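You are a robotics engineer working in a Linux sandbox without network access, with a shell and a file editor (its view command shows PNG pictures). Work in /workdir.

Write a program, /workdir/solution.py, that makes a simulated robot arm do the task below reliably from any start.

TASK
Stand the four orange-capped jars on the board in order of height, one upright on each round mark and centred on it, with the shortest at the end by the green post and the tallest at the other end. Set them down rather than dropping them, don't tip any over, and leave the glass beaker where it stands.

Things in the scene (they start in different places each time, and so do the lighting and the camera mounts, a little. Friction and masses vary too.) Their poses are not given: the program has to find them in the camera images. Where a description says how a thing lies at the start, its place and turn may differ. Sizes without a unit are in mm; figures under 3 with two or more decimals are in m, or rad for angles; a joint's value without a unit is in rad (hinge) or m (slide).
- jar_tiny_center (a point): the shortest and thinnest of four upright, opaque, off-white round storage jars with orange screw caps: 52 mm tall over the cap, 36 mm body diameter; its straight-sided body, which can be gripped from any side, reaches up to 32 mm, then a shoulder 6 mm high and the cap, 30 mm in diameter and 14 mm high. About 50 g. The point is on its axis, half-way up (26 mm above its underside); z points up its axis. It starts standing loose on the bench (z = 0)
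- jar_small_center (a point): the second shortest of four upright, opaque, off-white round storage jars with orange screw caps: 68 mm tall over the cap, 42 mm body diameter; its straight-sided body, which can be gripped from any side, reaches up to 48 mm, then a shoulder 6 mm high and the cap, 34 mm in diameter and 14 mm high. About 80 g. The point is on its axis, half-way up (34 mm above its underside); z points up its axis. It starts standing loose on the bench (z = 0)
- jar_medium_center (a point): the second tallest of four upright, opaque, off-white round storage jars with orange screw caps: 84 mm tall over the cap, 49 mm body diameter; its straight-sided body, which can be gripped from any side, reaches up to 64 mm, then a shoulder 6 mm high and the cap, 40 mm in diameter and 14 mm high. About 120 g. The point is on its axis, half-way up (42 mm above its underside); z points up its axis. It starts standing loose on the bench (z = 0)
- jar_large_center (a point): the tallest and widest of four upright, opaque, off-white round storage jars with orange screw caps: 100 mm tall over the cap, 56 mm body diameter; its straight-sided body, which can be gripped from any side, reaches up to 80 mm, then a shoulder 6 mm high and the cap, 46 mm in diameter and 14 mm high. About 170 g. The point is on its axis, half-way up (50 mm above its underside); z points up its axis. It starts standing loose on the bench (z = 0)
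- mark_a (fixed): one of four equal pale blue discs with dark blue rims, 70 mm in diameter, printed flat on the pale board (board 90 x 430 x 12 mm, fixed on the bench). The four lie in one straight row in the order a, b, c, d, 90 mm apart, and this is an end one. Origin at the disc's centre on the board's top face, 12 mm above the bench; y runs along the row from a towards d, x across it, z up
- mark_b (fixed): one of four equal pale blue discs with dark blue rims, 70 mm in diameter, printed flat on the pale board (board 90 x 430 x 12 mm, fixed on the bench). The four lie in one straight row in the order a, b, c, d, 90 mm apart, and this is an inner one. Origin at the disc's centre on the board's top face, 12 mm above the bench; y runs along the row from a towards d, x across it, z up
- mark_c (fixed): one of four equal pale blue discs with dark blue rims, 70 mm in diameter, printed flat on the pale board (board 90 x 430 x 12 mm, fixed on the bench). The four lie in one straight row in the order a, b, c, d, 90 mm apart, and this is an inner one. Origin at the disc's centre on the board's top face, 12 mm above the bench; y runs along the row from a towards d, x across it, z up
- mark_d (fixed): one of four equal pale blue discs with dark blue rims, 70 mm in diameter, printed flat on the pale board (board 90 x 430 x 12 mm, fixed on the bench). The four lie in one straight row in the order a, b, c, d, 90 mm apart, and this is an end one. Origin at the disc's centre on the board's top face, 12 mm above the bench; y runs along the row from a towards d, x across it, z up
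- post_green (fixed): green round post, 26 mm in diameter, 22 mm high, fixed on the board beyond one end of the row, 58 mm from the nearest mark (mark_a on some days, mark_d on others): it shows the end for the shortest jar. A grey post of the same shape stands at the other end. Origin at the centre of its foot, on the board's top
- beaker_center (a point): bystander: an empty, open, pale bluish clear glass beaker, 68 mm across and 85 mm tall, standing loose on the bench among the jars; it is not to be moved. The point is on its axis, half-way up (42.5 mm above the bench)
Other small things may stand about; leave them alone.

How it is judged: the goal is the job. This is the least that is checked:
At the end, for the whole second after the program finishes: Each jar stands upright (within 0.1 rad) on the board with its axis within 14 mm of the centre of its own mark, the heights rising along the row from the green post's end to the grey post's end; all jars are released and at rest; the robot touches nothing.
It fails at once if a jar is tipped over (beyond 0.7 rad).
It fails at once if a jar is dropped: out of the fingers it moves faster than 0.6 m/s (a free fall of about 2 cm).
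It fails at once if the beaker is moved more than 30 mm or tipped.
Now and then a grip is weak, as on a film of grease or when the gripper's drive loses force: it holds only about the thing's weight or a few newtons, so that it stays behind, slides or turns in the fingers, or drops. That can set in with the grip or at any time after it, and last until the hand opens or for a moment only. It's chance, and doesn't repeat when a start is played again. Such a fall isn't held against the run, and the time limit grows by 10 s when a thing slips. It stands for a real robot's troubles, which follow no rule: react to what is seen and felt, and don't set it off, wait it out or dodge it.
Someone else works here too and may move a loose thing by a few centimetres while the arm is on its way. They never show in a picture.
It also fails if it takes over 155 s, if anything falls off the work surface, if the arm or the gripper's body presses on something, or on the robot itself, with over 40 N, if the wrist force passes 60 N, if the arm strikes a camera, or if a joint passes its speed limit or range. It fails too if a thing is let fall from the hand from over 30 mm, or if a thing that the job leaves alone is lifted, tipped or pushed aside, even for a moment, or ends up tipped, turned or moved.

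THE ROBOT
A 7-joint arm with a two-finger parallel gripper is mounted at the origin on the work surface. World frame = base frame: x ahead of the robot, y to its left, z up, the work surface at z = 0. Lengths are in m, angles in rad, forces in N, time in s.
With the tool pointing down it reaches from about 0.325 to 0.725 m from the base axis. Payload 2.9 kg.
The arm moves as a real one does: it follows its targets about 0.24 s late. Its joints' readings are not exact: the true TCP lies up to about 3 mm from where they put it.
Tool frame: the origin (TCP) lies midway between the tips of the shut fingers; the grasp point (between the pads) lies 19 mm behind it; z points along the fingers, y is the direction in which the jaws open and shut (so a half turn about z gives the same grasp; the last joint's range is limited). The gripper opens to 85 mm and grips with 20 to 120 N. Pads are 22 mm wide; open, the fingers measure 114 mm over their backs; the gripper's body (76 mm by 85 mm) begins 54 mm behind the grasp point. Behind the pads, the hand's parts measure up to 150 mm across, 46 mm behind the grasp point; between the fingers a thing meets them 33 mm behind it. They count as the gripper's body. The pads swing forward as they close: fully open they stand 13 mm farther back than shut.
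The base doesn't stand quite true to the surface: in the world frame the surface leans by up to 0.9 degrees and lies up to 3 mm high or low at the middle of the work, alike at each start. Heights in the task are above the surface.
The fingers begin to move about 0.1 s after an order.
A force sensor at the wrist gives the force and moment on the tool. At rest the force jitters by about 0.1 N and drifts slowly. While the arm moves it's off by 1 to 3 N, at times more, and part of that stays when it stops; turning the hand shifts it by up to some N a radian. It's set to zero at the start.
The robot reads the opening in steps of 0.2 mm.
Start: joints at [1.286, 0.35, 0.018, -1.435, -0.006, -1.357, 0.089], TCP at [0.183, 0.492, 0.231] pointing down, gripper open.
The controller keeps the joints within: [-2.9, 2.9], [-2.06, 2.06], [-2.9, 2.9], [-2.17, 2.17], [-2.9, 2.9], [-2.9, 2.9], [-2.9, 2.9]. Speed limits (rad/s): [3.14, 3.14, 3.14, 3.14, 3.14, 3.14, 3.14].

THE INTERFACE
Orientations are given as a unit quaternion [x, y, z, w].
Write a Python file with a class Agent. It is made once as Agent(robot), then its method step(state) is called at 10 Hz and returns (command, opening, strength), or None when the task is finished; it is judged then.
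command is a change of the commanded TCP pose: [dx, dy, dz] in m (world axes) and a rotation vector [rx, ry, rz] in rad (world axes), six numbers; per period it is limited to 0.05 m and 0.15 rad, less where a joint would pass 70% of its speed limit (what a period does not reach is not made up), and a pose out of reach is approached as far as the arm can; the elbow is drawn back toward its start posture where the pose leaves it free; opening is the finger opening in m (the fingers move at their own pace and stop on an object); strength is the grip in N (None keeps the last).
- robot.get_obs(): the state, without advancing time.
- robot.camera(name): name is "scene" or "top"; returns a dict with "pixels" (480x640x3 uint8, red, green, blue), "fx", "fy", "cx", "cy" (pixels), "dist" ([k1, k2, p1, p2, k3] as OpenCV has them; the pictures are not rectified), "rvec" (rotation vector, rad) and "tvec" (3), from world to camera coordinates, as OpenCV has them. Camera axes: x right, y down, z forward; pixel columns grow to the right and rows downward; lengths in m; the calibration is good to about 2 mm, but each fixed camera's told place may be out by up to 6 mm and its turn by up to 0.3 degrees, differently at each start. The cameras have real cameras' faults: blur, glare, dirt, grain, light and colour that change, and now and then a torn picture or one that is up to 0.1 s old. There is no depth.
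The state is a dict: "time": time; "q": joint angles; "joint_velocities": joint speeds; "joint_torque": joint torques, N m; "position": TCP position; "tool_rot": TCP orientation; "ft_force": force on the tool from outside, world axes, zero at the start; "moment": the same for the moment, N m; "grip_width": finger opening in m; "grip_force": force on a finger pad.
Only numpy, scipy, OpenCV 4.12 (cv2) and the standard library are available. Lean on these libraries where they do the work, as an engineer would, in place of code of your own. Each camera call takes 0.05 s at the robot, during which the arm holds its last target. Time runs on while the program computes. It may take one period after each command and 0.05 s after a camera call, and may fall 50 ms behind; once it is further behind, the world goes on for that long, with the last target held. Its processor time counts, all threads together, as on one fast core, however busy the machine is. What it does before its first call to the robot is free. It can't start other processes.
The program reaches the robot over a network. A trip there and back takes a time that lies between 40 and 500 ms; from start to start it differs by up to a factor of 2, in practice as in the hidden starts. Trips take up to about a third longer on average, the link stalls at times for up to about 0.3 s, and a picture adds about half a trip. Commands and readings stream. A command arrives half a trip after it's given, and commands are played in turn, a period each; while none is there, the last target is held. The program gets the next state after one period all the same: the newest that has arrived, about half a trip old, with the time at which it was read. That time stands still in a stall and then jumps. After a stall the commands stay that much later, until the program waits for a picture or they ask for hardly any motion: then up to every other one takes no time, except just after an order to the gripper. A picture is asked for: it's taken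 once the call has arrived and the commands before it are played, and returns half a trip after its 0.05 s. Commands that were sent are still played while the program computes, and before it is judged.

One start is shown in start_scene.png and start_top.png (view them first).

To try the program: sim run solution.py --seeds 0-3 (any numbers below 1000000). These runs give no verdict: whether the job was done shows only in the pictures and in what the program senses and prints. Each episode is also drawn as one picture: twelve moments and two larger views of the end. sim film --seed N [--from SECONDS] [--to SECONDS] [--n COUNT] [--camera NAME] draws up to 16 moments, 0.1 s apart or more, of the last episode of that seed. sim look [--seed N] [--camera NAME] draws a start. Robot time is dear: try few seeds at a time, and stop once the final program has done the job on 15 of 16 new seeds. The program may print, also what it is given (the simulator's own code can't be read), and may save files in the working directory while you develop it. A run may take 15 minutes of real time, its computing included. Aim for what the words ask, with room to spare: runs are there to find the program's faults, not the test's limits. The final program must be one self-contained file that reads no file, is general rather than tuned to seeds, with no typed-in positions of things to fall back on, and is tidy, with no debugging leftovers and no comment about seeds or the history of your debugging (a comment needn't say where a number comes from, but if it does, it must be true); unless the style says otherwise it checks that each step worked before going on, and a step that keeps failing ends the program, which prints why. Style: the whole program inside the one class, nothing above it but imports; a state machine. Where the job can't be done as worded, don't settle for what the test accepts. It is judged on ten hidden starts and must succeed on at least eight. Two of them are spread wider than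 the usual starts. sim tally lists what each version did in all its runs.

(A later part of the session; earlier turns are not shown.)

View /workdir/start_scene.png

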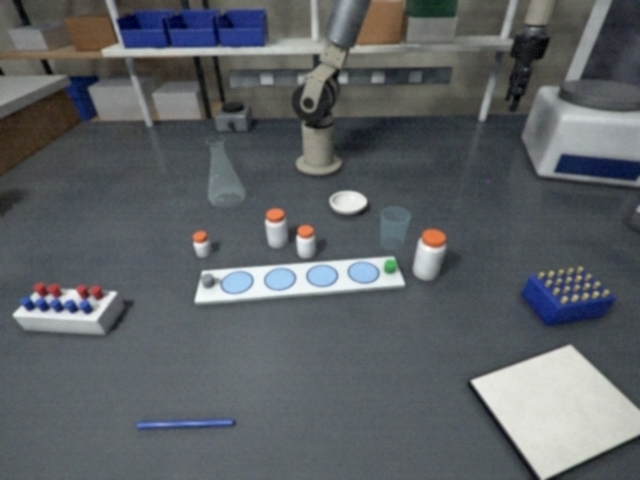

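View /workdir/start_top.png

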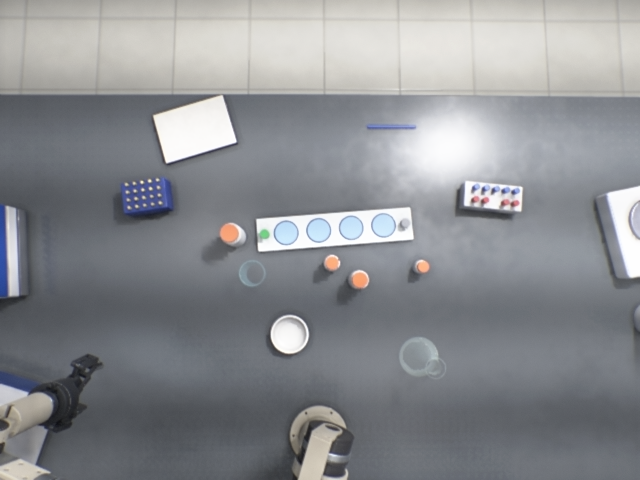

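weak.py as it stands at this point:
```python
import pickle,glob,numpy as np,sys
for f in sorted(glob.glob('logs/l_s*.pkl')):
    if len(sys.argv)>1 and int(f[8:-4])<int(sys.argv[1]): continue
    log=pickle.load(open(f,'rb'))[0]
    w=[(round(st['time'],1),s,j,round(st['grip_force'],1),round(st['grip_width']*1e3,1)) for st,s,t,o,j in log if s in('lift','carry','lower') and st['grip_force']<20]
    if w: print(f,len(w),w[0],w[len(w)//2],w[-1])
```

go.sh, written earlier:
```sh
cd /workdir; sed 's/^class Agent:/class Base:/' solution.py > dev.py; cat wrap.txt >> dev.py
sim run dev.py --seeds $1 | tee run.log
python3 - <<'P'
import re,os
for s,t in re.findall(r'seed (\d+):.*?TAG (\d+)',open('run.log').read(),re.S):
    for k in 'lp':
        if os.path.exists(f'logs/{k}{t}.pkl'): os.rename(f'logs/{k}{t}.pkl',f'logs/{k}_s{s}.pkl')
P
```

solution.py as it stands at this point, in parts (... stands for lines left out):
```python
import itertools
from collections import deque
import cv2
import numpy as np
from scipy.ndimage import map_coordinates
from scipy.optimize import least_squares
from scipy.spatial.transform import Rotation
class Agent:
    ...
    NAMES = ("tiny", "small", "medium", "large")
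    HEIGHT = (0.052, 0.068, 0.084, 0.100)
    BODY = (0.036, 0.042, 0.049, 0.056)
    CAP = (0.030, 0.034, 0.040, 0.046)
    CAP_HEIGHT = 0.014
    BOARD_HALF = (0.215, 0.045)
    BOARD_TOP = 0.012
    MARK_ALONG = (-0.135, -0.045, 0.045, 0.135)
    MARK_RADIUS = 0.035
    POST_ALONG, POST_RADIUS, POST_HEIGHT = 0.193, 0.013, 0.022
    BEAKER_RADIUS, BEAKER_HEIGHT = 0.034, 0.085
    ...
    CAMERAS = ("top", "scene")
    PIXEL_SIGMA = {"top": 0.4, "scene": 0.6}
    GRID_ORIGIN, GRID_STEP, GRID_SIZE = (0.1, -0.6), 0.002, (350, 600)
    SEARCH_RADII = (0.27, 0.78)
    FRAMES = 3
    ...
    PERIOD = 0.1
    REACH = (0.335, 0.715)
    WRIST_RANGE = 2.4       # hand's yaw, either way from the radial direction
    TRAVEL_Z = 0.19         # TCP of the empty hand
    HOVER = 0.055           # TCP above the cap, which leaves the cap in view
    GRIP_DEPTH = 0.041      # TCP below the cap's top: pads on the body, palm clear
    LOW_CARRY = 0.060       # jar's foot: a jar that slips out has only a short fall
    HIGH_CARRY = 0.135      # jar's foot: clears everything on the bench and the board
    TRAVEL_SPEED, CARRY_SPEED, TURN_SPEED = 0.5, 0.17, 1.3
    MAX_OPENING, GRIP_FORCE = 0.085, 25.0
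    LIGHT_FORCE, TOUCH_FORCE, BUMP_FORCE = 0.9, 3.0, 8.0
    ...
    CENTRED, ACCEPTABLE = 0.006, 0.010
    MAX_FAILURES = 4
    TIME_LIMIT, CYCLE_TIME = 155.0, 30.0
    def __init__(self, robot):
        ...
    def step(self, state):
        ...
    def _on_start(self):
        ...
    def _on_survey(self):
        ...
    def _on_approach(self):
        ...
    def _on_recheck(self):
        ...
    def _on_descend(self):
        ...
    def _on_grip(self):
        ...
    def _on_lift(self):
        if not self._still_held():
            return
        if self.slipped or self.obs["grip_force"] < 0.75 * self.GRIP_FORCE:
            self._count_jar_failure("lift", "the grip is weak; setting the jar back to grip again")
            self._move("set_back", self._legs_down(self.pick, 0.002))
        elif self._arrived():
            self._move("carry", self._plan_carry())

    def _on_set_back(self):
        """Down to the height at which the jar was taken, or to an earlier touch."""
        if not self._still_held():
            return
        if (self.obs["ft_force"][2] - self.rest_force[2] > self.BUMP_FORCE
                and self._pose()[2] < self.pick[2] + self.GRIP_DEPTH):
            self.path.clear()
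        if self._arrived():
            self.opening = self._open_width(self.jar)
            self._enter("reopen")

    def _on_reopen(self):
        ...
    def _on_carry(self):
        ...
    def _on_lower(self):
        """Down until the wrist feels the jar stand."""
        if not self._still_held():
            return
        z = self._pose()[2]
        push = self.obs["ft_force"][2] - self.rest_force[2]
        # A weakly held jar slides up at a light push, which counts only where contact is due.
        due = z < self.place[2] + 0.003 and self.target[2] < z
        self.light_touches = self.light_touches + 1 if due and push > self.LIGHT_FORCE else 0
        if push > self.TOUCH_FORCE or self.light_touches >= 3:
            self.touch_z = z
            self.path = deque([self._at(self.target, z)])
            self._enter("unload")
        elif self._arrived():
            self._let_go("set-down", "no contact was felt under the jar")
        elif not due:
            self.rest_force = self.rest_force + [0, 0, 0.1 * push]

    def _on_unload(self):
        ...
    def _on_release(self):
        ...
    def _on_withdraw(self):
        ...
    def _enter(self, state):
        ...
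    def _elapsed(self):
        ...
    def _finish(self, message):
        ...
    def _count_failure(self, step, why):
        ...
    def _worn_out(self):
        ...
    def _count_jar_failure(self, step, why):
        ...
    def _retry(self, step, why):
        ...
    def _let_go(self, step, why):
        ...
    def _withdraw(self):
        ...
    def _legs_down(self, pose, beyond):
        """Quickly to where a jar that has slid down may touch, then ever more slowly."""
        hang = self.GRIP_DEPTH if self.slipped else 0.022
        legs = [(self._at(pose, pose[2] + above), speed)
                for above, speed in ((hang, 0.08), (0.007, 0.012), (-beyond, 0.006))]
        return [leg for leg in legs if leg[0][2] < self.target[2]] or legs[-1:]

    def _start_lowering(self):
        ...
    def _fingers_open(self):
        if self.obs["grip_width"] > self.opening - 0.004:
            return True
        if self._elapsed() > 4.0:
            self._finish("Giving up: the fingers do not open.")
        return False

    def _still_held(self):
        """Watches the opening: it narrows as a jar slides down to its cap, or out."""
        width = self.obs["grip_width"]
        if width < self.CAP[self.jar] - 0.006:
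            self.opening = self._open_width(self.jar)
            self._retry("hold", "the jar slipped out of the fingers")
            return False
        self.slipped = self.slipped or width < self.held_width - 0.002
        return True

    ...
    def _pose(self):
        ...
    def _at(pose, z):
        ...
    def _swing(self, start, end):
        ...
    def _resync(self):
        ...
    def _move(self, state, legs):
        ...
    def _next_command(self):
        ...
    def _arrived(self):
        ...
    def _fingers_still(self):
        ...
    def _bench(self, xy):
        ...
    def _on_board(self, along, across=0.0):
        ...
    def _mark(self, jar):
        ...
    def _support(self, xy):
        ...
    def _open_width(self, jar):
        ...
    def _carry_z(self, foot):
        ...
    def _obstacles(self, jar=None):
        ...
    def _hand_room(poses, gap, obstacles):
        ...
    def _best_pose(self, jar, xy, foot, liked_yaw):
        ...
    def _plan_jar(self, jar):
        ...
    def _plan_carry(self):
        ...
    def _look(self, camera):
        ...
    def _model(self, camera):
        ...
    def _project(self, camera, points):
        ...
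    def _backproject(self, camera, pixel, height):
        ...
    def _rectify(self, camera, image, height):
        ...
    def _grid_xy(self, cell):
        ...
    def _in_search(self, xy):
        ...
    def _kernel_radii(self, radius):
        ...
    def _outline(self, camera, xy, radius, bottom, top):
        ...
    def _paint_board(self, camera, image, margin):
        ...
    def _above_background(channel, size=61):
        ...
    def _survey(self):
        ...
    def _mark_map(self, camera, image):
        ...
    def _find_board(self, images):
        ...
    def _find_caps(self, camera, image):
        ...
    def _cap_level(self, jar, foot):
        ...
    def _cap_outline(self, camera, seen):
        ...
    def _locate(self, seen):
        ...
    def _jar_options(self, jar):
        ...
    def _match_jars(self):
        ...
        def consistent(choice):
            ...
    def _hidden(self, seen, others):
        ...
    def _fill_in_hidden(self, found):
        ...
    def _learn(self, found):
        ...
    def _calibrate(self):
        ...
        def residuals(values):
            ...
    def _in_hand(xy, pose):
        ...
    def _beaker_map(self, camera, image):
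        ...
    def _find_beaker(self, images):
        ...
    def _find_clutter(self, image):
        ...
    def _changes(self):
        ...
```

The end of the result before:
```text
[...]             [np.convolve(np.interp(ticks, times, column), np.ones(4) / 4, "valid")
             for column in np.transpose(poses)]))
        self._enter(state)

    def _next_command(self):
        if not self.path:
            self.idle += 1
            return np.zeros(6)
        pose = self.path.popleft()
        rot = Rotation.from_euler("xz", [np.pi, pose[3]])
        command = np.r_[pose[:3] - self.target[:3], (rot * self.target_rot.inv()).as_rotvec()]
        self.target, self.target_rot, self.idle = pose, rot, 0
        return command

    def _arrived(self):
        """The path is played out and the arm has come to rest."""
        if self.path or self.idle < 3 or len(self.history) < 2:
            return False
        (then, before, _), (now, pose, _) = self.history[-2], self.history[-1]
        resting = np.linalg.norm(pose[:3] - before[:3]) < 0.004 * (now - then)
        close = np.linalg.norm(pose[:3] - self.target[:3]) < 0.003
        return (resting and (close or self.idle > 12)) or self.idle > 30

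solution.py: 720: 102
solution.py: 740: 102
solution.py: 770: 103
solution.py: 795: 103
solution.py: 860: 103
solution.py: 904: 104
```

```bash
cd /workdir; python3 - <<'E'
s=open('solution.py').read()
def rep(a,b):
    global s
    assert s.count(a)==1,a
    s=s.replace(a,b)
rep('''        if (self.obs["ft_force"][2] - self.rest_force[2] > self.BUMP_FORCE
                and self._pose()[2] < self.pick[2] + self.GRIP_DEPTH):
            self.path.clear()
        if self._arrived():
''','''        z = self._pose()[2]
        push = self.obs["ft_force"][2] - self.rest_force[2]
        if push > self.BUMP_FORCE and self.target[2] < z - 0.001:
            self.path = deque([self._at(self.target, z)])
        elif self._arrived():
''')
open('solution.py','w').write(s)
E
awk 'length>100{print FNR": "$0}' solution.py; bash go.sh 20-27; python3 weak.py 20
```

```text
721:         places = [self._backproject(camera, pixel, level) for camera, pixel in seen["pixels"].items()]
741:                     ratio = self.caps[camera][i][1] / cv2.contourArea(self._cap_outline(camera, seen))
771:                 front = self._outline("scene", other["xy"], self.BODY[other["jar"]] / 2, other["foot"],
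796:             if before["pixels"] and after["pixels"] and np.linalg.norm(after["xy"] - place[:2]) < 0.02:
861:         stack = np.mean([self._rectify(camera, teal, h * self.BEAKER_HEIGHT) for h in heights], axis=0)
905:             if not stayed[jar] and 0.012 < np.linalg.norm(xy - seen["xy"]) < 0.08 and 0.6 < ratio < 1.5:
seed 20: ran (103.9 s, 0.78 s of it while the program computed)
  peaks (forces smoothed over 0.04 s; joint_speed as a share of its limit): {'wrist_N': 16.13, 'joint_speed': 0.26}; upsets: ['jar_tiny was moved 26 mm at 5.5 s']
  printed:
    TAG 17997
      0.3 survey ts[ -47.2 -402.5] ts[-96.2 223.2] ts[-206.9  118.3] ts[-164.9   66.5] bk [ 402. -290.]
      6.6 changes True [[ 515.6 -192.9   18.    52. ]]
      20.2 set 3 dz -0.2 peak 12.9 rest 12.9 w 54.7/54.7 
      25.5 survey ts[ -68.5 -386.9] ts[-96.1 223.1] ts[-206.8  118.2] ts[-2.9 -2. ] bk [ 404. -288.]
      45.3 set 2 dz -1.7 peak 15.1 rest 15.1 w 47.8/47.8 
      50.0 survey ts[ -68.4 -386.8] ts[-96.1 223. ] ts[ 0.6 -1. ] ts[-2.5 -1.8] bk [ 404. -288.]
      69.7 set 1 dz -1.4 peak 14.0 rest 14.0 w 40.9/40.9 
      74.3 survey ts[ -68.4 -386.8] ts[ 1.3 -0.2] ts[ 1.2 -1. ] ts[-2.2 -2. ] bk [ 402. -288.]
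      95.7 set 0 dz 0.8 peak 14.6 rest 14.6 w 34.8/34.8 
      100.2 survey ts[-0.  -0.9] ts[ 1.2 -0.3] ts[ 0.8 -1.2] ts[-2.9 -2. ] bk [ 404. -288.]
    Done. Jars off their marks by (mm): 0.9, 1.2, 1.5, 3.5
      plane [ 1.1 -1.5 -0.5] cam [ 1.   0.6 -3.1  2.4  1.   0.4]
seed 21: ran (103.46 s, 0.68 s of it while the program computed)
  peaks (forces smoothed over 0.04 s; joint_speed as a share of its limit): {'wrist_N': 13.91, 'joint_speed': 0.4}
  printed:
    TAG 17999
      0.3 survey ts[-164.6  275.4] ts[-164.8 -115.5] ts[-146.7 -425.4] ts[-174.4 -189.7] bk [448. 266.]
      19.2 set 3 dz -2.7 peak 12.6 rest 12.6 w 54.7/54.7 
      23.6 survey ts[-164.7  275.4] ts[-164.7 -115.5] ts[-146.5 -425.4] ts[ 0.6 -0.8] bk [448. 268.]
      44.4 set 2 dz -2.6 peak 12.4 rest 12.2 w 48.0/48.0 
      49.0 survey ts[-164.7  275.4] ts[-164.8 -115.6] ts[-0.5 -0.6] ts[ 0.7 -0.7] bk [448. 268.]
      69.7 set 1 dz -1.5 peak 11.5 rest 11.2 w 40.9/40.9 
      74.8 survey ts[-164.7  275.4] ts[-0.2 -0.3] ts[-0.7 -0.6] ts[ 0.6 -0.7] bk [448. 268.]
      94.8 set 0 dz -1.4 peak 13.9 rest 13.9 w 35.0/35.0 
      100.1 survey ts[-0.6 -1.3] ts[-0.1 -0.4] ts[-0.5 -0.6] ts[ 0.7 -0.7] bk [448. 268.]
    Done. Jars off their marks by (mm): 1.4, 0.4, 0.8, 1.0
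      plane [1.1 6.3 6.8] cam [-1.7 -1.8 -1.6  1.8  1.8 -0.9]
seed 22: ran (107.62 s, 0.67 s of it while the program computed)
  peaks (forces smoothed over 0.04 s; joint_speed as a share of its limit): {'wrist_N': 16.81, 'joint_speed': 0.42}
  printed:
    TAG 18000
      0.3 survey ts[-125.3    8.3] ts[-138.5   14.3] ts[-115.    10.3] ts[-111.6  247.3] bk [434. 130.]
      21.5 set 3 dz -0.3 peak 16.7 rest 16.7 w 54.7/54.7 HIGH
      25.8 survey ts[-125.2    8.4] ts[-138.2   14.5] ts[-114.8   10.3] ts[-2.9 -2.8] bk [436. 130.]
      45.5 set 2 dz -0.3 peak 17.2 rest 17.2 w 47.8/47.8 
      50.5 survey ts[-125.3    8.4] ts[-138.5   14.3] ts[-0.6 -0.3] ts[-2.7 -2.6] bk [436. 130.]
    61.0 s, lift of the small jar: the grip is weak; setting the jar back to grip again
      75.5 set 1 dz -0.6 peak 14.5 rest 14.5 w 40.9/40.9 
      80.5 survey ts[-125.2    8.4] ts[-0.6 -1. ] ts[-0.8 -0.4] ts[-2.9 -2.7] bk [438. 130.]
      98.5 set 0 dz -1.5 peak 11.8 rest 11.8 w 35.2/35.2 
      104.0 survey ts[-1.6 -0.4] ts[-0.7 -1. ] ts[-0.8 -0.4] ts[-3.  -2.8] bk [438. 130.]
    Done. Jars off their marks by (mm): 1.7, 1.2, 0.9, 4.1
      plane [0.6 1.8 4.6] cam [ 1.5  2.2 -2.2  3.4 -1.8  0.8]
seed 23: ran (107.22 s, 0.6 s of it while the program computed)
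  peaks (forces smoothed over 0.04 s; joint_speed as a share of its limit): {'wrist_N': 16.09, 'joint_speed': 0.38}; upsets: ['jar_tiny was moved 27 mm at 4.1 s']
  printed:
    TAG 18001
      0.3 survey ts[-100.4  152.6] ts[-292.5 -242.5] ts[-126.3  205.4] ts[-249.5 -143.8] bk [458. 274.]
      5.9 changes True [[549.3 -58.2  18.   52. ]]
      20.3 set 3 dz -1.8 peak 14.7 rest 14.7 w 54.9/54.9 
      24.9 survey ts[-79.3 169.2] ts[-292.5 -242.6] ts[-126.3  205.4] ts[-1.2 -1. ] bk [458. 274.]
      45.6 set 2 dz -1.7 peak 13.5 rest 13.5 w 47.8/47.8 HIGH
      50.5 survey ts[-79.2 169.1] ts[-292.4 -242.6] ts[-2.  -0.9] ts[-1.2 -1. ] bk [460. 272.]
      71.7 set 1 dz -0.7 peak 13.0 rest 13.0 w 41.1/41.1 
      77.1 survey ts[-79.3 169.2] ts[-2.  -1.3] ts[-2.  -0.9] ts[-1.2 -0.9] bk [460. 272.]
      97.6 set 0 dz -0.6 peak 14.5 rest 14.5 w 35.0/35.0 
      103.5 survey ts[-2.1 -3.6] ts[-2.  -1.4] ts[-2.1 -1. ] ts[-1.2 -1. ] bk [460. 274.]
    Done. Jars off their marks by (mm): 4.1, 2.4, 2.3, 1.6
      plane [0.1 2.3 3.2] cam [ 0.9  2.3 -1.4  2.9 -0.6  1.1]
seed 24: ran (95.94 s, 0.57 s of it while the program computed)
  peaks (forces smoothed over 0.04 s; joint_speed as a share of its limit): {'wrist_N': 11.62, 'joint_speed': 0.43}; upsets: ['jar_tiny was moved 35 mm at 3.4 s']
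  printed:
    TAG 27523
      0.3 survey ts[-142.   123.8] ts[-83.9 156.3] ts[-102.1    6. ] ts[-208.1  -89.3] bk [464.  22.]
      6.5 changes True [[467.  217.7  18.   52. ]]
      19.3 set 3 dz 0.0 peak 11.1 rest 11.0 w 54.9/54.9 
      24.2 survey ts[-173.6  109.3] ts[-83.9 156.3] ts[-102.1    5.9] ts[-4.3 -0.2] bk [466.  20.]
      42.4 set 2 dz 0.4 peak 12.9 rest 12.9 w 47.8/47.8 
      47.1 survey ts[-173.6  109.3] ts[-83.9 156.2] ts[ 1.1 -0.3] ts[-4.2 -0.3] bk [466.  20.]
      65.2 set 1 dz -0.4 peak 11.8 rest 11.8 w 41.1/41.1 
      69.8 survey ts[-173.6  109.5] ts[ 1.6 -0.2] ts[ 1.1 -0.3] ts[-4.3 -0.3] bk [466.  20.]
      88.1 set 0 dz -0.7 peak 11.3 rest 11.3 w 35.0/35.0 
      92.7 survey ts[-0.6 -1.1] ts[ 1.6 -0.1] ts[ 1.1 -0.3] ts[-4.3 -0.3] bk [466.  20.]
    Done. Jars off their marks by (mm): 1.2, 1.6, 1.1, 4.3
      plane [-0.2 -0.8  2.5] cam [ 2.8 -1.7 -0.7  1.4  0.5  1.3]
seed 25: ran (98.92 s, 0.75 s of it while the program computed)
  peaks (forces smoothed over 0.04 s; joint_speed as a share of its limit): {'wrist_N': 14.09, 'joint_speed': 0.42}
  printed:
    TAG 27575
      0.3 survey ts[-148.4 -203.9] ts[-199.4  289.1] ts[-242.9 -179.6] ts[-179.1  198.6] bk [332. 146.]
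      19.5 set 3 dz -1.9 peak 14.9 rest 14.9 w 54.7/54.7 
      24.5 survey ts[-148.4 -203.9] ts[-199.3  288.8] ts[-242.9 -179.6] ts[-3.3 -0.6] bk [334. 144.]
      44.5 set 2 dz -1.9 peak 10.1 rest 10.0 w 48.0/48.0 HIGH
      49.4 survey ts[-148.5 -203.8] ts[-199.2  288.8] ts[-1.3 -0.7] ts[-3.3 -0.6] bk [334. 144.]
      69.1 set 1 dz -2.2 peak 13.9 rest 13.9 w 41.1/41.1 
      73.7 survey ts[-148.6 -203.9] ts[ 0.8 -0.4] ts[-1.3 -0.6] ts[-3.2 -0.6] bk [336. 144.]
      91.3 set 0 dz -0.6 peak 10.9 rest 10.6 w 35.0/35.0 
      95.8 survey ts[-0.5 -2. ] ts[ 0.8 -0.4] ts[-1.3 -0.7] ts[-3.2 -0.7] bk [336. 144.]
    Done. Jars off their marks by (mm): 2.1, 0.9, 1.5, 3.3
      plane [-0.9  1.1  0.4] cam [ 3.1 -1.3  1.   1.5  1.5  1.1]
seed 26: ran (104.47 s, 0.65 s of it while the program computed)
  peaks (forces smoothed over 0.04 s; joint_speed as a share of its limit): {'wrist_N': 14.55, 'joint_speed': 0.41}
  printed:
    TAG 27578
      0.3 survey ts[-155.7  145. ] ts[-117.8  -38.8] ts[-97.2 229.6] ts[-140.3 -418. ] bk [500. 340.]
      21.2 set 3 dz -0.3 peak 15.6 rest 15.6 w 55.1/55.1 
      25.7 survey ts[-155.8  144.9] ts[-117.8  -38.9] ts[-97.5 229.6] ts[ 0.9 -2.2] bk [500. 340.]
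      45.5 set 2 dz -0.3 peak 15.5 rest 15.5 w 48.2/48.2 
      50.3 survey t[-155.7  144.8] ts[-117.8  -38.9] t[ 0.9 -0.4] ts[ 0.9 -2.2] bk [500. 340.]
      68.3 set 1 dz -1.5 peak 13.0 rest 12.8 w 40.9/40.9 
      73.3 survey t[-155.7  144.7] ts[-0.5 -1.1] t[ 0.8 -0.3] ts[ 0.9 -2.2] bk [500. 340.]
      78.8 changes False []
      96.1 set 0 dz 0.3 peak 11.7 rest 11.1 w 35.0/35.0 
      101.1 survey ts[-2.7  1. ] ts[-0.6 -1.1] ts[ 0.9 -0.4] ts[ 0.9 -2.2] bk [500. 340.]
    Done. Jars off their marks by (mm): 2.9, 1.2, 1.0, 2.4
      plane [-0.4 -2.   5.2] cam [ 3.1  0.7  0.1 -1.  -1.4  0.9]
seed 27: ran (98.97 s, 0.72 s of it while the program computed)
  peaks (forces smoothed over 0.04 s; joint_speed as a share of its limit): {'wrist_N': 13.23, 'joint_speed': 0.43}; upsets: ['jar_tiny was moved 32 mm at 3.0 s']
  printed:
    TAG 29037
      0.3 survey ts[-269.7  325.3] ts[-245.8  -83.3] ts[-327.5  205.1] ts[-176.2 -180.5] bk [ 446. -268.]
      5.2 changes True [[392.  248.9  18.   52. ]]
      17.8 set 3 dz -1.2 peak 12.4 rest 12.4 w 54.7/54.7 
      22.1 survey ts[-296.4  343.3] ts[-245.8  -83.4] ts[-327.5  205.1] ts[3.6 0.1] bk [ 444. -270.]
      40.8 set 2 dz -2.3 peak 13.9 rest 13.9 w 48.0/48.0 
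      45.4 survey ts[-296.3  343.2] ts[-245.7  -83.4] ts[ 0.4 -2.2] ts[3.6 0.1] bk [ 444. -268.]
      64.9 set 1 dz -0.8 peak 13.1 rest 13.1 w 40.9/40.9 
      70.0 survey ts[-296.2  343.3] ts[ 0.3 -0.3] ts[ 0.5 -2.2] ts[3.7 0.2] bk [ 444. -268.]
      90.1 set 0 dz -2.3 peak 11.3 rest 11.3 w 35.0/35.0 
      95.6 survey ts[ 0.3 -1. ] ts[ 0.3 -0.4] ts[ 0.5 -2.2] ts[3.7 0.1] bk [ 444. -270.]
    Done. Jars off their marks by (mm): 1.0, 0.5, 2.2, 3.7
      plane [-0.3  1.8  2.6] cam [-1.4  1.7 -1.9 -1.  -1.2  2.8]
seed 20 drawn, picture: /workdir/pics/film_34_20.png
seed 21 drawn, picture: /workdir/pics/film_34_21.png
seed 22 drawn, picture: /workdir/pics/film_34_22.png
seed 23 drawn, picture: /workdir/pics/film_34_23.png
seed 24 drawn, picture: /workdir/pics/film_34_24.png
seed 25 drawn, picture: /workdir/pics/film_34_25.png
seed 26 drawn, picture: /workdir/pics/film_34_26.png
seed 27 drawn, picture: /workdir/pics/film_34_27.png
8 run
```

```bash
cd /workdir; python3 - <<'E'
s=open('solution.py').read()
def rep(a,b):
    global s
    assert s.count(a)==1,a
    s=s.replace(a,b)
rep('''        if self.slipped or self.obs["grip_force"] < 0.75 * self.GRIP_FORCE:
''','''        if self._grip_weak():
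''')
rep('''        """Quickly to where a jar that has slid down may touch, then ever more slowly."""
        hang = self.GRIP_DEPTH if self.slipped else 0.022
''','''        """To where a jar that has slid down may touch, then ever more slowly.

        With a weak grip all of it is slow, lest the fingers lose the jar and strike its cap.
        """
        hang = self.GRIP_DEPTH if self.slipped else 0.022
        first = 0.025 if self._grip_weak() else 0.08
''')
rep("((hang, 0.08), (0.007","((hang, first), (0.007")
rep('''    def _still_held(self):''','''    def _grip_weak(self):
        return self.slipped or self.obs["grip_force"] < 0.75 * self.GRIP_FORCE

    def _still_held(self):''')
rep('''        places = [self._backproject(camera, pixel, level) for camera, pixel in seen["pixels"].items()]
''','''        places = [self._backproject(camera, pixel, level)
                  for camera, pixel in seen["pixels"].items()]
''')
rep('''                    ratio = self.caps[camera][i][1] / cv2.contourArea(self._cap_outline(camera, seen))
''','''                    due_area = cv2.contourArea(self._cap_outline(camera, seen))
                    ratio = self.caps[camera][i][1] / due_area
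''')
rep('''self.BODY[other["jar"]] / 2, other["foot"],
                                      other["foot"] + ''','''self.BODY[other["jar"]] / 2,
                                      other["foot"], other["foot"] + ''')
rep('''            if before["pixels"] and after["pixels"] and np.linalg.norm(after["xy"] - place[:2]) < 0.02:
''','''            stayed = np.linalg.norm(after["xy"] - place[:2]) < 0.02
            if stayed and before["pixels"] and after["pixels"]:
''')
rep('''        stack = np.mean([self._rectify(camera, teal, h * self.BEAKER_HEIGHT) for h in heights], axis=0)
        return cv2.filter2D(stack, -1, kernel)''','''        slices = [self._rectify(camera, teal, h * self.BEAKER_HEIGHT) for h in heights]
        return cv2.filter2D(np.mean(slices, axis=0), -1, kernel)''')
rep('''            if not stayed[jar] and 0.012 < np.linalg.norm(xy - seen["xy"]) < 0.08 and 0.6 < ratio < 1.5:
''','''            shift = np.linalg.norm(xy - seen["xy"])
            if not stayed[jar] and 0.012 < shift < 0.08 and 0.6 < ratio < 1.5:
''')
open('solution.py','w').write(s)
E
cp wrap.txt wrap0.txt; cat >> wrap.txt <<'E'
Logged=Agent
class Agent(Logged):
    n=0; shifted=False
    def _changes(s):
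        if s.jar==2 and not s.shifted:
            s.shifted=True; s.jars[2]['pixels']['scene']=s.jars[2]['pixels']['scene']+[6,0]
        return super()._changes()
    def step(s,st):
        if 0<s.n<22: st=dict(st,grip_force=27.)
        r=super().step(st)
        if r is not None and s.jar==1 and (s.state=='lift' or s.n) and s.n<22:
            s.n+=1
            if s.n<13: r=(r[0],0.06,r[2])
        return r
E
bash go.sh 28; cp wrap0.txt wrap.txt; sed -n '/---- planning/,$p' solution.py | sed -n '225,470p'
```

```text
seed 28: ran (122.78 s, 0.98 s of it while the program computed)
  peaks (forces smoothed over 0.04 s; joint_speed as a share of its limit): {'wrist_N': 16.67, 'joint_speed': 0.34}
  printed:
    TAG 10374
      0.3 survey ts[ -6.1 169.3] ts[-133.6 -294.2] ts[-89.5 253.4] ts[   1.7 -205.3] bk [414.  36.]
      18.3 set 3 dz 0.7 peak 14.0 rest 13.7 w 55.1/55.1 
      22.9 survey ts[ -6.1 169.2] ts[-133.6 -294.1] ts[-89.5 253.4] ts[-1.6 -0.1] bk [416.  36.]
      27.1 changes False []
    27.9 s, recheck of the medium jar: the jar is not seen where it was
      30.7 survey ts[ -6.1 169.2] ts[-133.6 -294.1] ts[-89.4 253.4] ts[-1.6 -0.1] bk [416.  36.]
    39.7 s, lift of the medium jar: the grip is weak; setting the jar back to grip again
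      52.2 set 2 dz -1.9 peak 16.7 rest 16.7 w 47.8/47.8 
      56.8 survey ts[ -6.  169.2] ts[-133.7 -294.1] ts[-1.3  0.5] ts[-1.6 -0.1] bk [416.  36.]
    67.8 s, lift of the small jar: the grip is weak; setting the jar back to grip again
    67.8 s, hold of the small jar: the jar slipped out of the fingers
      72.2 survey ts[ -6.  169.2] ts[-134.  -294.2] ts[-1.4  0.5] ts[-1.6 -0.1] bk [416.  36.]
      93.3 set 1 dz -0.2 peak 15.4 rest 15.4 w 40.9/40.9 HIGH
      97.4 survey ts[ -6.  169.2] ts[-0.6  0.1] ts[-1.3  0.5] ts[-1.6 -0.1] bk [418.  36.]
      115.5 set 0 dz -0.5 peak 16.3 rest 16.3 w 35.0/35.0 
      119.7 survey ts[ 0.1 -1.2] ts[-0.6  0.2] ts[-1.3  0.5] ts[-1.6 -0.1] bk [418.  36.]
    Done. Jars off their marks by (mm): 1.2, 0.6, 1.4, 1.6
      plane [-0.   0.8  1.3] cam [ 1.9 -0.5 -1.7  0.8 -0.5  1.7]
seed 28 drawn, picture: /workdir/pics/film_35_28.png
1 run
    def _find_board(self, images):
        """Finds the row of marks, its green end, and each mark's pixel in each camera."""
        maps = {camera: self._mark_map(camera, image) for camera, image in images.items()}
        both = sum(cv2.GaussianBlur(cv2.dilate(m, np.ones((7, 7))), (0, 0), 2)
                   for m in maps.values())
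        peaks = np.argwhere(both == cv2.dilate(both, np.ones((21, 21))))
        peaks = peaks[np.argsort(-both[tuple(peaks.T)])[:12]]
        along = np.array(self.MARK_ALONG) / self.GRID_STEP
        rows = []
        for a, b in itertools.combinations(peaks, 2):
            length = np.linalg.norm(b - a)
            for i, k in itertools.combinations(range(4), 2):
                if abs(length - (along[k] - along[i])) < 6:
                    cells = a + np.outer(along - along[i], (b - a) / length)
                    rows.append((map_coordinates(both, cells.T, order=1).sum(), cells))
        if not rows:
            return False
        cells = max(rows, key=lambda row: row[0])[1]
        centres = self._grid_xy(cells)
        unit = (centres[3] - centres[0]) / np.linalg.norm(centres[3] - centres[0])

        green = np.zeros(2)
        for camera, image in images.items():
            excess = image[..., 1] - np.maximum(image[..., 0], image[..., 2])
            excess = cv2.dilate(cv2.blur(excess, (5, 5)), np.ones((9, 9)))
            posts = [[*(centres.mean(axis=0) + side * self.POST_ALONG * unit),
                      self.BOARD_TOP + self.POST_HEIGHT] for side in (-1, 1)]
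            green += map_coordinates(excess, self._project(camera, posts).T[::-1], order=1)
        if abs(green[0] - green[1]) < 12:
            return False
        if green[1] > green[0]:
            cells, unit = cells[::-1], -unit

        pixels = []
        for (camera, score), (mark, cell) in itertools.product(maps.items(), enumerate(cells)):
            patch = cv2.getRectSubPix(score, (25, 25), (float(cell[1]), float(cell[0])))
            if patch.max() > 0.55:
                weight = np.maximum(patch - 0.85 * patch.max(), 0)
                offset = np.indices(patch.shape).reshape(2, -1) @ weight.ravel() / weight.sum() - 12
                point = [*self._grid_xy(cell + offset), self.BOARD_TOP]
                pixels.append((camera, mark, self._project(camera, point)[0]))
        if len({mark for _, mark, _ in pixels}) < 3:
            return False
        self.mark_pixels = pixels
        self.board = np.r_[centres.mean(axis=0), np.arctan2(unit[1], unit[0])]
        return True

    def _find_caps(self, camera, image):
        """Round orange blobs, as (pixel, area)."""
        image = cv2.GaussianBlur(image, (0, 0), 0.7)
        orange = self._above_background(image[..., 0] - image[..., 2])
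        yellow = cv2.GaussianBlur(self._above_background(image[..., 1] - image[..., 2]), (0, 0), 2)
        smooth = cv2.GaussianBlur(orange, (0, 0), 2)
        peaks = np.argwhere((smooth == cv2.dilate(smooth, np.ones((9, 9)))) & (smooth > 8))
        caps, faintest = [], 0
        for v, u in peaks[np.argsort(-smooth[tuple(peaks.T)])]:
            if smooth[v, u] < faintest and image[v, u, 0] < 248:
                continue
            if (any(np.hypot(*(pixel - (u, v))) < np.sqrt(area / np.pi) for pixel, area in caps)
                    or not self._in_search(self._backproject(camera, (u, v), 0.07))):
                continue
            hue = yellow[v, u] / smooth[v, u]       # 0 is red, 1 is yellow
            if hue < 0.1 or (hue > 0.75 and image[v, u, 0] < 248):      # clipping turns caps yellow
                continue
            patch = cv2.resize(cv2.getRectSubPix(orange, (51, 51), (float(u), float(v))),
                               None, fx=3, fy=3, interpolation=cv2.INTER_LINEAR)
            contours = cv2.findContours(np.uint8(patch > 0.42 * smooth[v, u]),
                                        cv2.RETR_EXTERNAL, cv2.CHAIN_APPROX_SIMPLE)[0]
            for contour in contours:
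                if cv2.pointPolygonTest(contour, (76, 76), False) < 0 or len(contour) < 5:
                    continue
                hull = cv2.convexHull(contour)
                moments = cv2.moments(hull)
                fill = cv2.contourArea(contour) / (np.pi * cv2.minEnclosingCircle(hull)[1] ** 2)
                if 55 < moments["m00"] / 9 < 750 and fill > 0.55:
                    centre = np.array([moments["m10"], moments["m01"]]) / moments["m00"]
                    caps.append(((centre - 76) / 3 + (u, v), moments["m00"] / 9))
                    faintest = max(faintest, 0.15 * smooth[v, u])
        return caps

    def _cap_level(self, jar, foot):
        """Height of a cap blob's centre: the bright top counts for more than the side."""
        return foot + self.HEIGHT[jar] - self.CAP_HEIGHT / 4

    def _cap_outline(self, camera, seen):
        top = seen["foot"] + self.HEIGHT[seen["jar"]]
        return self._outline(camera, seen["xy"], self.CAP[seen["jar"]] / 2,
                             top - self.CAP_HEIGHT, top)

    def _locate(self, seen):
        """Sets a sighting's place from its pixels; returns how far the cameras disagree."""
        level = self._cap_level(seen["jar"], seen["foot"])
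        places = [self._backproject(camera, pixel, level)
                  for camera, pixel in seen["pixels"].items()]
        weights = [{"top": (1, 1), "scene": (0.2, 0.6)}[camera] for camera in seen["pixels"]]
        seen["xy"] = np.average(places, axis=0, weights=weights)
        return np.linalg.norm(places[0] - places[-1])

    def _jar_options(self, jar):
        """The likeliest ways to explain a jar by a blob in one or both pictures, with costs."""
        options = [(30.0, set(), None)]
        choices = [[None] + [(camera, i) for i in range(len(self.caps[camera]))]
                   for camera in self.CAMERAS]
        for pair in itertools.product(*choices):
            blobs = [blob for blob in pair if blob]
            for foot in (0.0, self.BOARD_TOP) if blobs else ():
                seen = {"jar": jar, "foot": foot,
                        "pixels": {camera: self.caps[camera][i][0] for camera, i in blobs}}
                apart = self._locate(seen)
                if apart > 0.02 or self._support(seen["xy"]) != foot:
                    continue
                cost = (apart / 0.005) ** 2 + 10 * (2 - len(blobs))
                for camera, i in blobs:
                    due_area = cv2.contourArea(self._cap_outline(camera, seen))
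                    ratio = self.caps[camera][i][1] / due_area
                    cost += min((np.log(ratio) / 0.15) ** 2, 4 if len(blobs) == 2 else 30)
                if self.jars[jar] is not None:
                    moved = min(np.linalg.norm(seen["xy"] - xy)
                                for xy in (self.jars[jar]["xy"], self._mark(jar)))
                    cost += min((moved / 0.02) ** 2, 6)
                options.append((cost, set(blobs), seen))
        return sorted((o for o in options if o[0] <= 30), key=lambda o: o[0])[:6] + options[:1]

    def _match_jars(self):
        """A sighting (or None) for each jar, such that no blob and no place is used twice."""
        def consistent(choice):
            return not any(a[1] & b[1] or (a[2] and b[2] and
                                           np.linalg.norm(a[2]["xy"] - b[2]["xy"]) < 0.035)
                           for a, b in itertools.combinations(choice, 2))

        choices = sorted(itertools.product(*[self._jar_options(j) for j in range(4)]),
                         key=lambda choice: sum(option[0] for option in choice))
        found = [option[2] for option in next(filter(consistent, choices))]
        standing = [seen for seen in found if seen]
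        for seen in standing:
            if len(seen["pixels"]) == 2 and self._hidden(seen, standing):
                del seen["pixels"]["scene"]
        return found

    def _hidden(self, seen, others):
        """Whether another jar covers a part of this jar's cap in the scene camera."""
        eye, cap = self._model("scene")[3][:2], self._cap_outline("scene", seen)
        for other in others:
            if np.linalg.norm(other["xy"] - eye) < np.linalg.norm(seen["xy"] - eye):
                front = self._outline("scene", other["xy"], self.BODY[other["jar"]] / 2,
                                      other["foot"], other["foot"] + self.HEIGHT[other["jar"]])
                if cv2.intersectConvexConvex(cap, front)[0] > 0.15 * cv2.contourArea(cap):
                    return True
        return False

    def _fill_in_hidden(self, found):
        """A jar lost in glare from above and behind another from the side is taken to be
        where it was last seen or put."""
        standing = [seen for seen in found if seen]
        for jar in range(4):
            last = self.put if self.put and self.put["jar"] == jar else self.jars[jar]
            if found[jar] is None and last and self._hidden(last, standing):
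                found[jar] = dict(last, pixels={})

    def _learn(self, found):
        """Takes new sightings into the model and refines the calibration with them."""
        visible = [seen for seen in found if seen["pixels"]]
        for seen in visible:
            old = self.jars[seen["jar"]]
            if old is None or np.linalg.norm(seen["xy"] - old["xy"]) > 0.005:
                self.sightings.append(seen)
        if self.last_handover:
            jar, before, pick, place = self.last_handover
            after = found[jar]
            stayed = np.linalg.norm(after["xy"] - place[:2]) < 0.02
            if stayed and before["pixels"] and after["pixels"]:
                self.handovers.append((before, pick, after, place))
        self.jars, self.last_handover, self.put = found, None, None
        self._calibrate()
        for seen in visible:
            self._locate(seen)

    def _calibrate(self):
        """Bundle adjustment of the cameras' mounts, the bench's lean and the board.

        The cameras are tied to the arm by the jars it has moved: the fingers centre
        a jar between them and keep its offset along the pads.
        """
        pairs = [seen for handover in self.handovers for seen in handover[::2]]
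        jars = list({id(seen): seen for seen in self.sightings + pairs}.values())
        sigma = np.r_[([0.0025] * 3 + [0.003] * 3) * 2, 0.002, 0.007, 0.007]

        def residuals(values):
            self.camera_error = values[:12].reshape(2, 6)
            self.plane, self.board = values[12:15], values[15:18]
            for seen, xy in zip(jars, values[18:].reshape(-1, 2)):
                seen["xy"] = xy
            out = [values[:15] / sigma]
            for camera in self.CAMERAS:
                rows = [[*self._mark(mark), self.BOARD_TOP, *pixel]
                        for name, mark, pixel in self.mark_pixels if name == camera]
                rows += [[*seen["xy"], self._cap_level(seen["jar"], seen["foot"]),
                          *seen["pixels"][camera]] for seen in jars if camera in seen["pixels"]]
                if rows:
                    rows = np.array(rows)
                    error = self._project(camera, rows[:, :3]) - rows[:, 3:]
                    out.append(error.ravel() / self.PIXEL_SIGMA[camera])
            for before, pick, after, place in self.handovers:
                taken, left = (self._in_hand(seen["xy"], pose)
                               for seen, pose in ((before, pick), (after, place)))
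                out.append([(left[0] - taken[0]) / 0.002, left[1] / 0.0015])
            return np.concatenate(out)

        guess = np.concatenate([self.camera_error.ravel(), self.plane, self.board]
                               + [seen["xy"] for seen in jars])
        fit = least_squares(residuals, guess, x_scale=0.003, loss="soft_l1", f_scale=2.0,
                            ftol=1e-4, max_nfev=12)
        residuals(fit.x)

    @staticmethod
    def _in_hand(xy, pose):
        """A point's offset from the TCP: along the pads, and along the jaws' travel."""
        dx, dy = xy - pose[:2]
        c, s = np.cos(pose[3]), np.sin(pose[3])
        return c * dx + s * dy, c * dy - s * dx

    def _beaker_map(self, camera, image):
        """How well each cell matches the beaker: a bluish ring from above, a tube from the side."""
        red, green, blue = cv2.split(cv2.GaussianBlur(image, (0, 0), 1.0))
        teal = self._above_background(np.minimum(green, blue) - red)
        teal -= np.maximum(self._above_background(blue - green) - 10, 0)
        teal = np.clip(teal / 8, 0, 1)
        self._paint_board(camera, teal, 0.003)
        radii = self._kernel_radii(0.056)
        outside = (radii > 0.044) & (radii < 0.056)
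        if camera == "top":
            inside, heights = np.abs(radii - self.BEAKER_RADIUS + 0.001) < 0.003, [1.0]
        else:
            inside, heights = radii < self.BEAKER_RADIUS, [0.0, 0.5, 1.0]
        kernel = inside / inside.sum() - outside / outside.sum()
        slices = [self._rectify(camera, teal, h * self.BEAKER_HEIGHT) for h in heights]
        return cv2.filter2D(np.mean(slices, axis=0), -1, kernel)

    def _find_beaker(self, images):
        score = sum(self._beaker_map(camera, image) for camera, image in images.items())
        cells = np.moveaxis(np.indices(self.GRID_SIZE), 0, -1)
        score[~self._in_search(np.moveaxis(self._grid_xy(cells), -1, 0))] = 0
        cell = np.unravel_index(np.argmax(score), score.shape)
        return self._grid_xy(cell) if score[cell] > 0.35 else None

    def _find_clutter(self, image):
```

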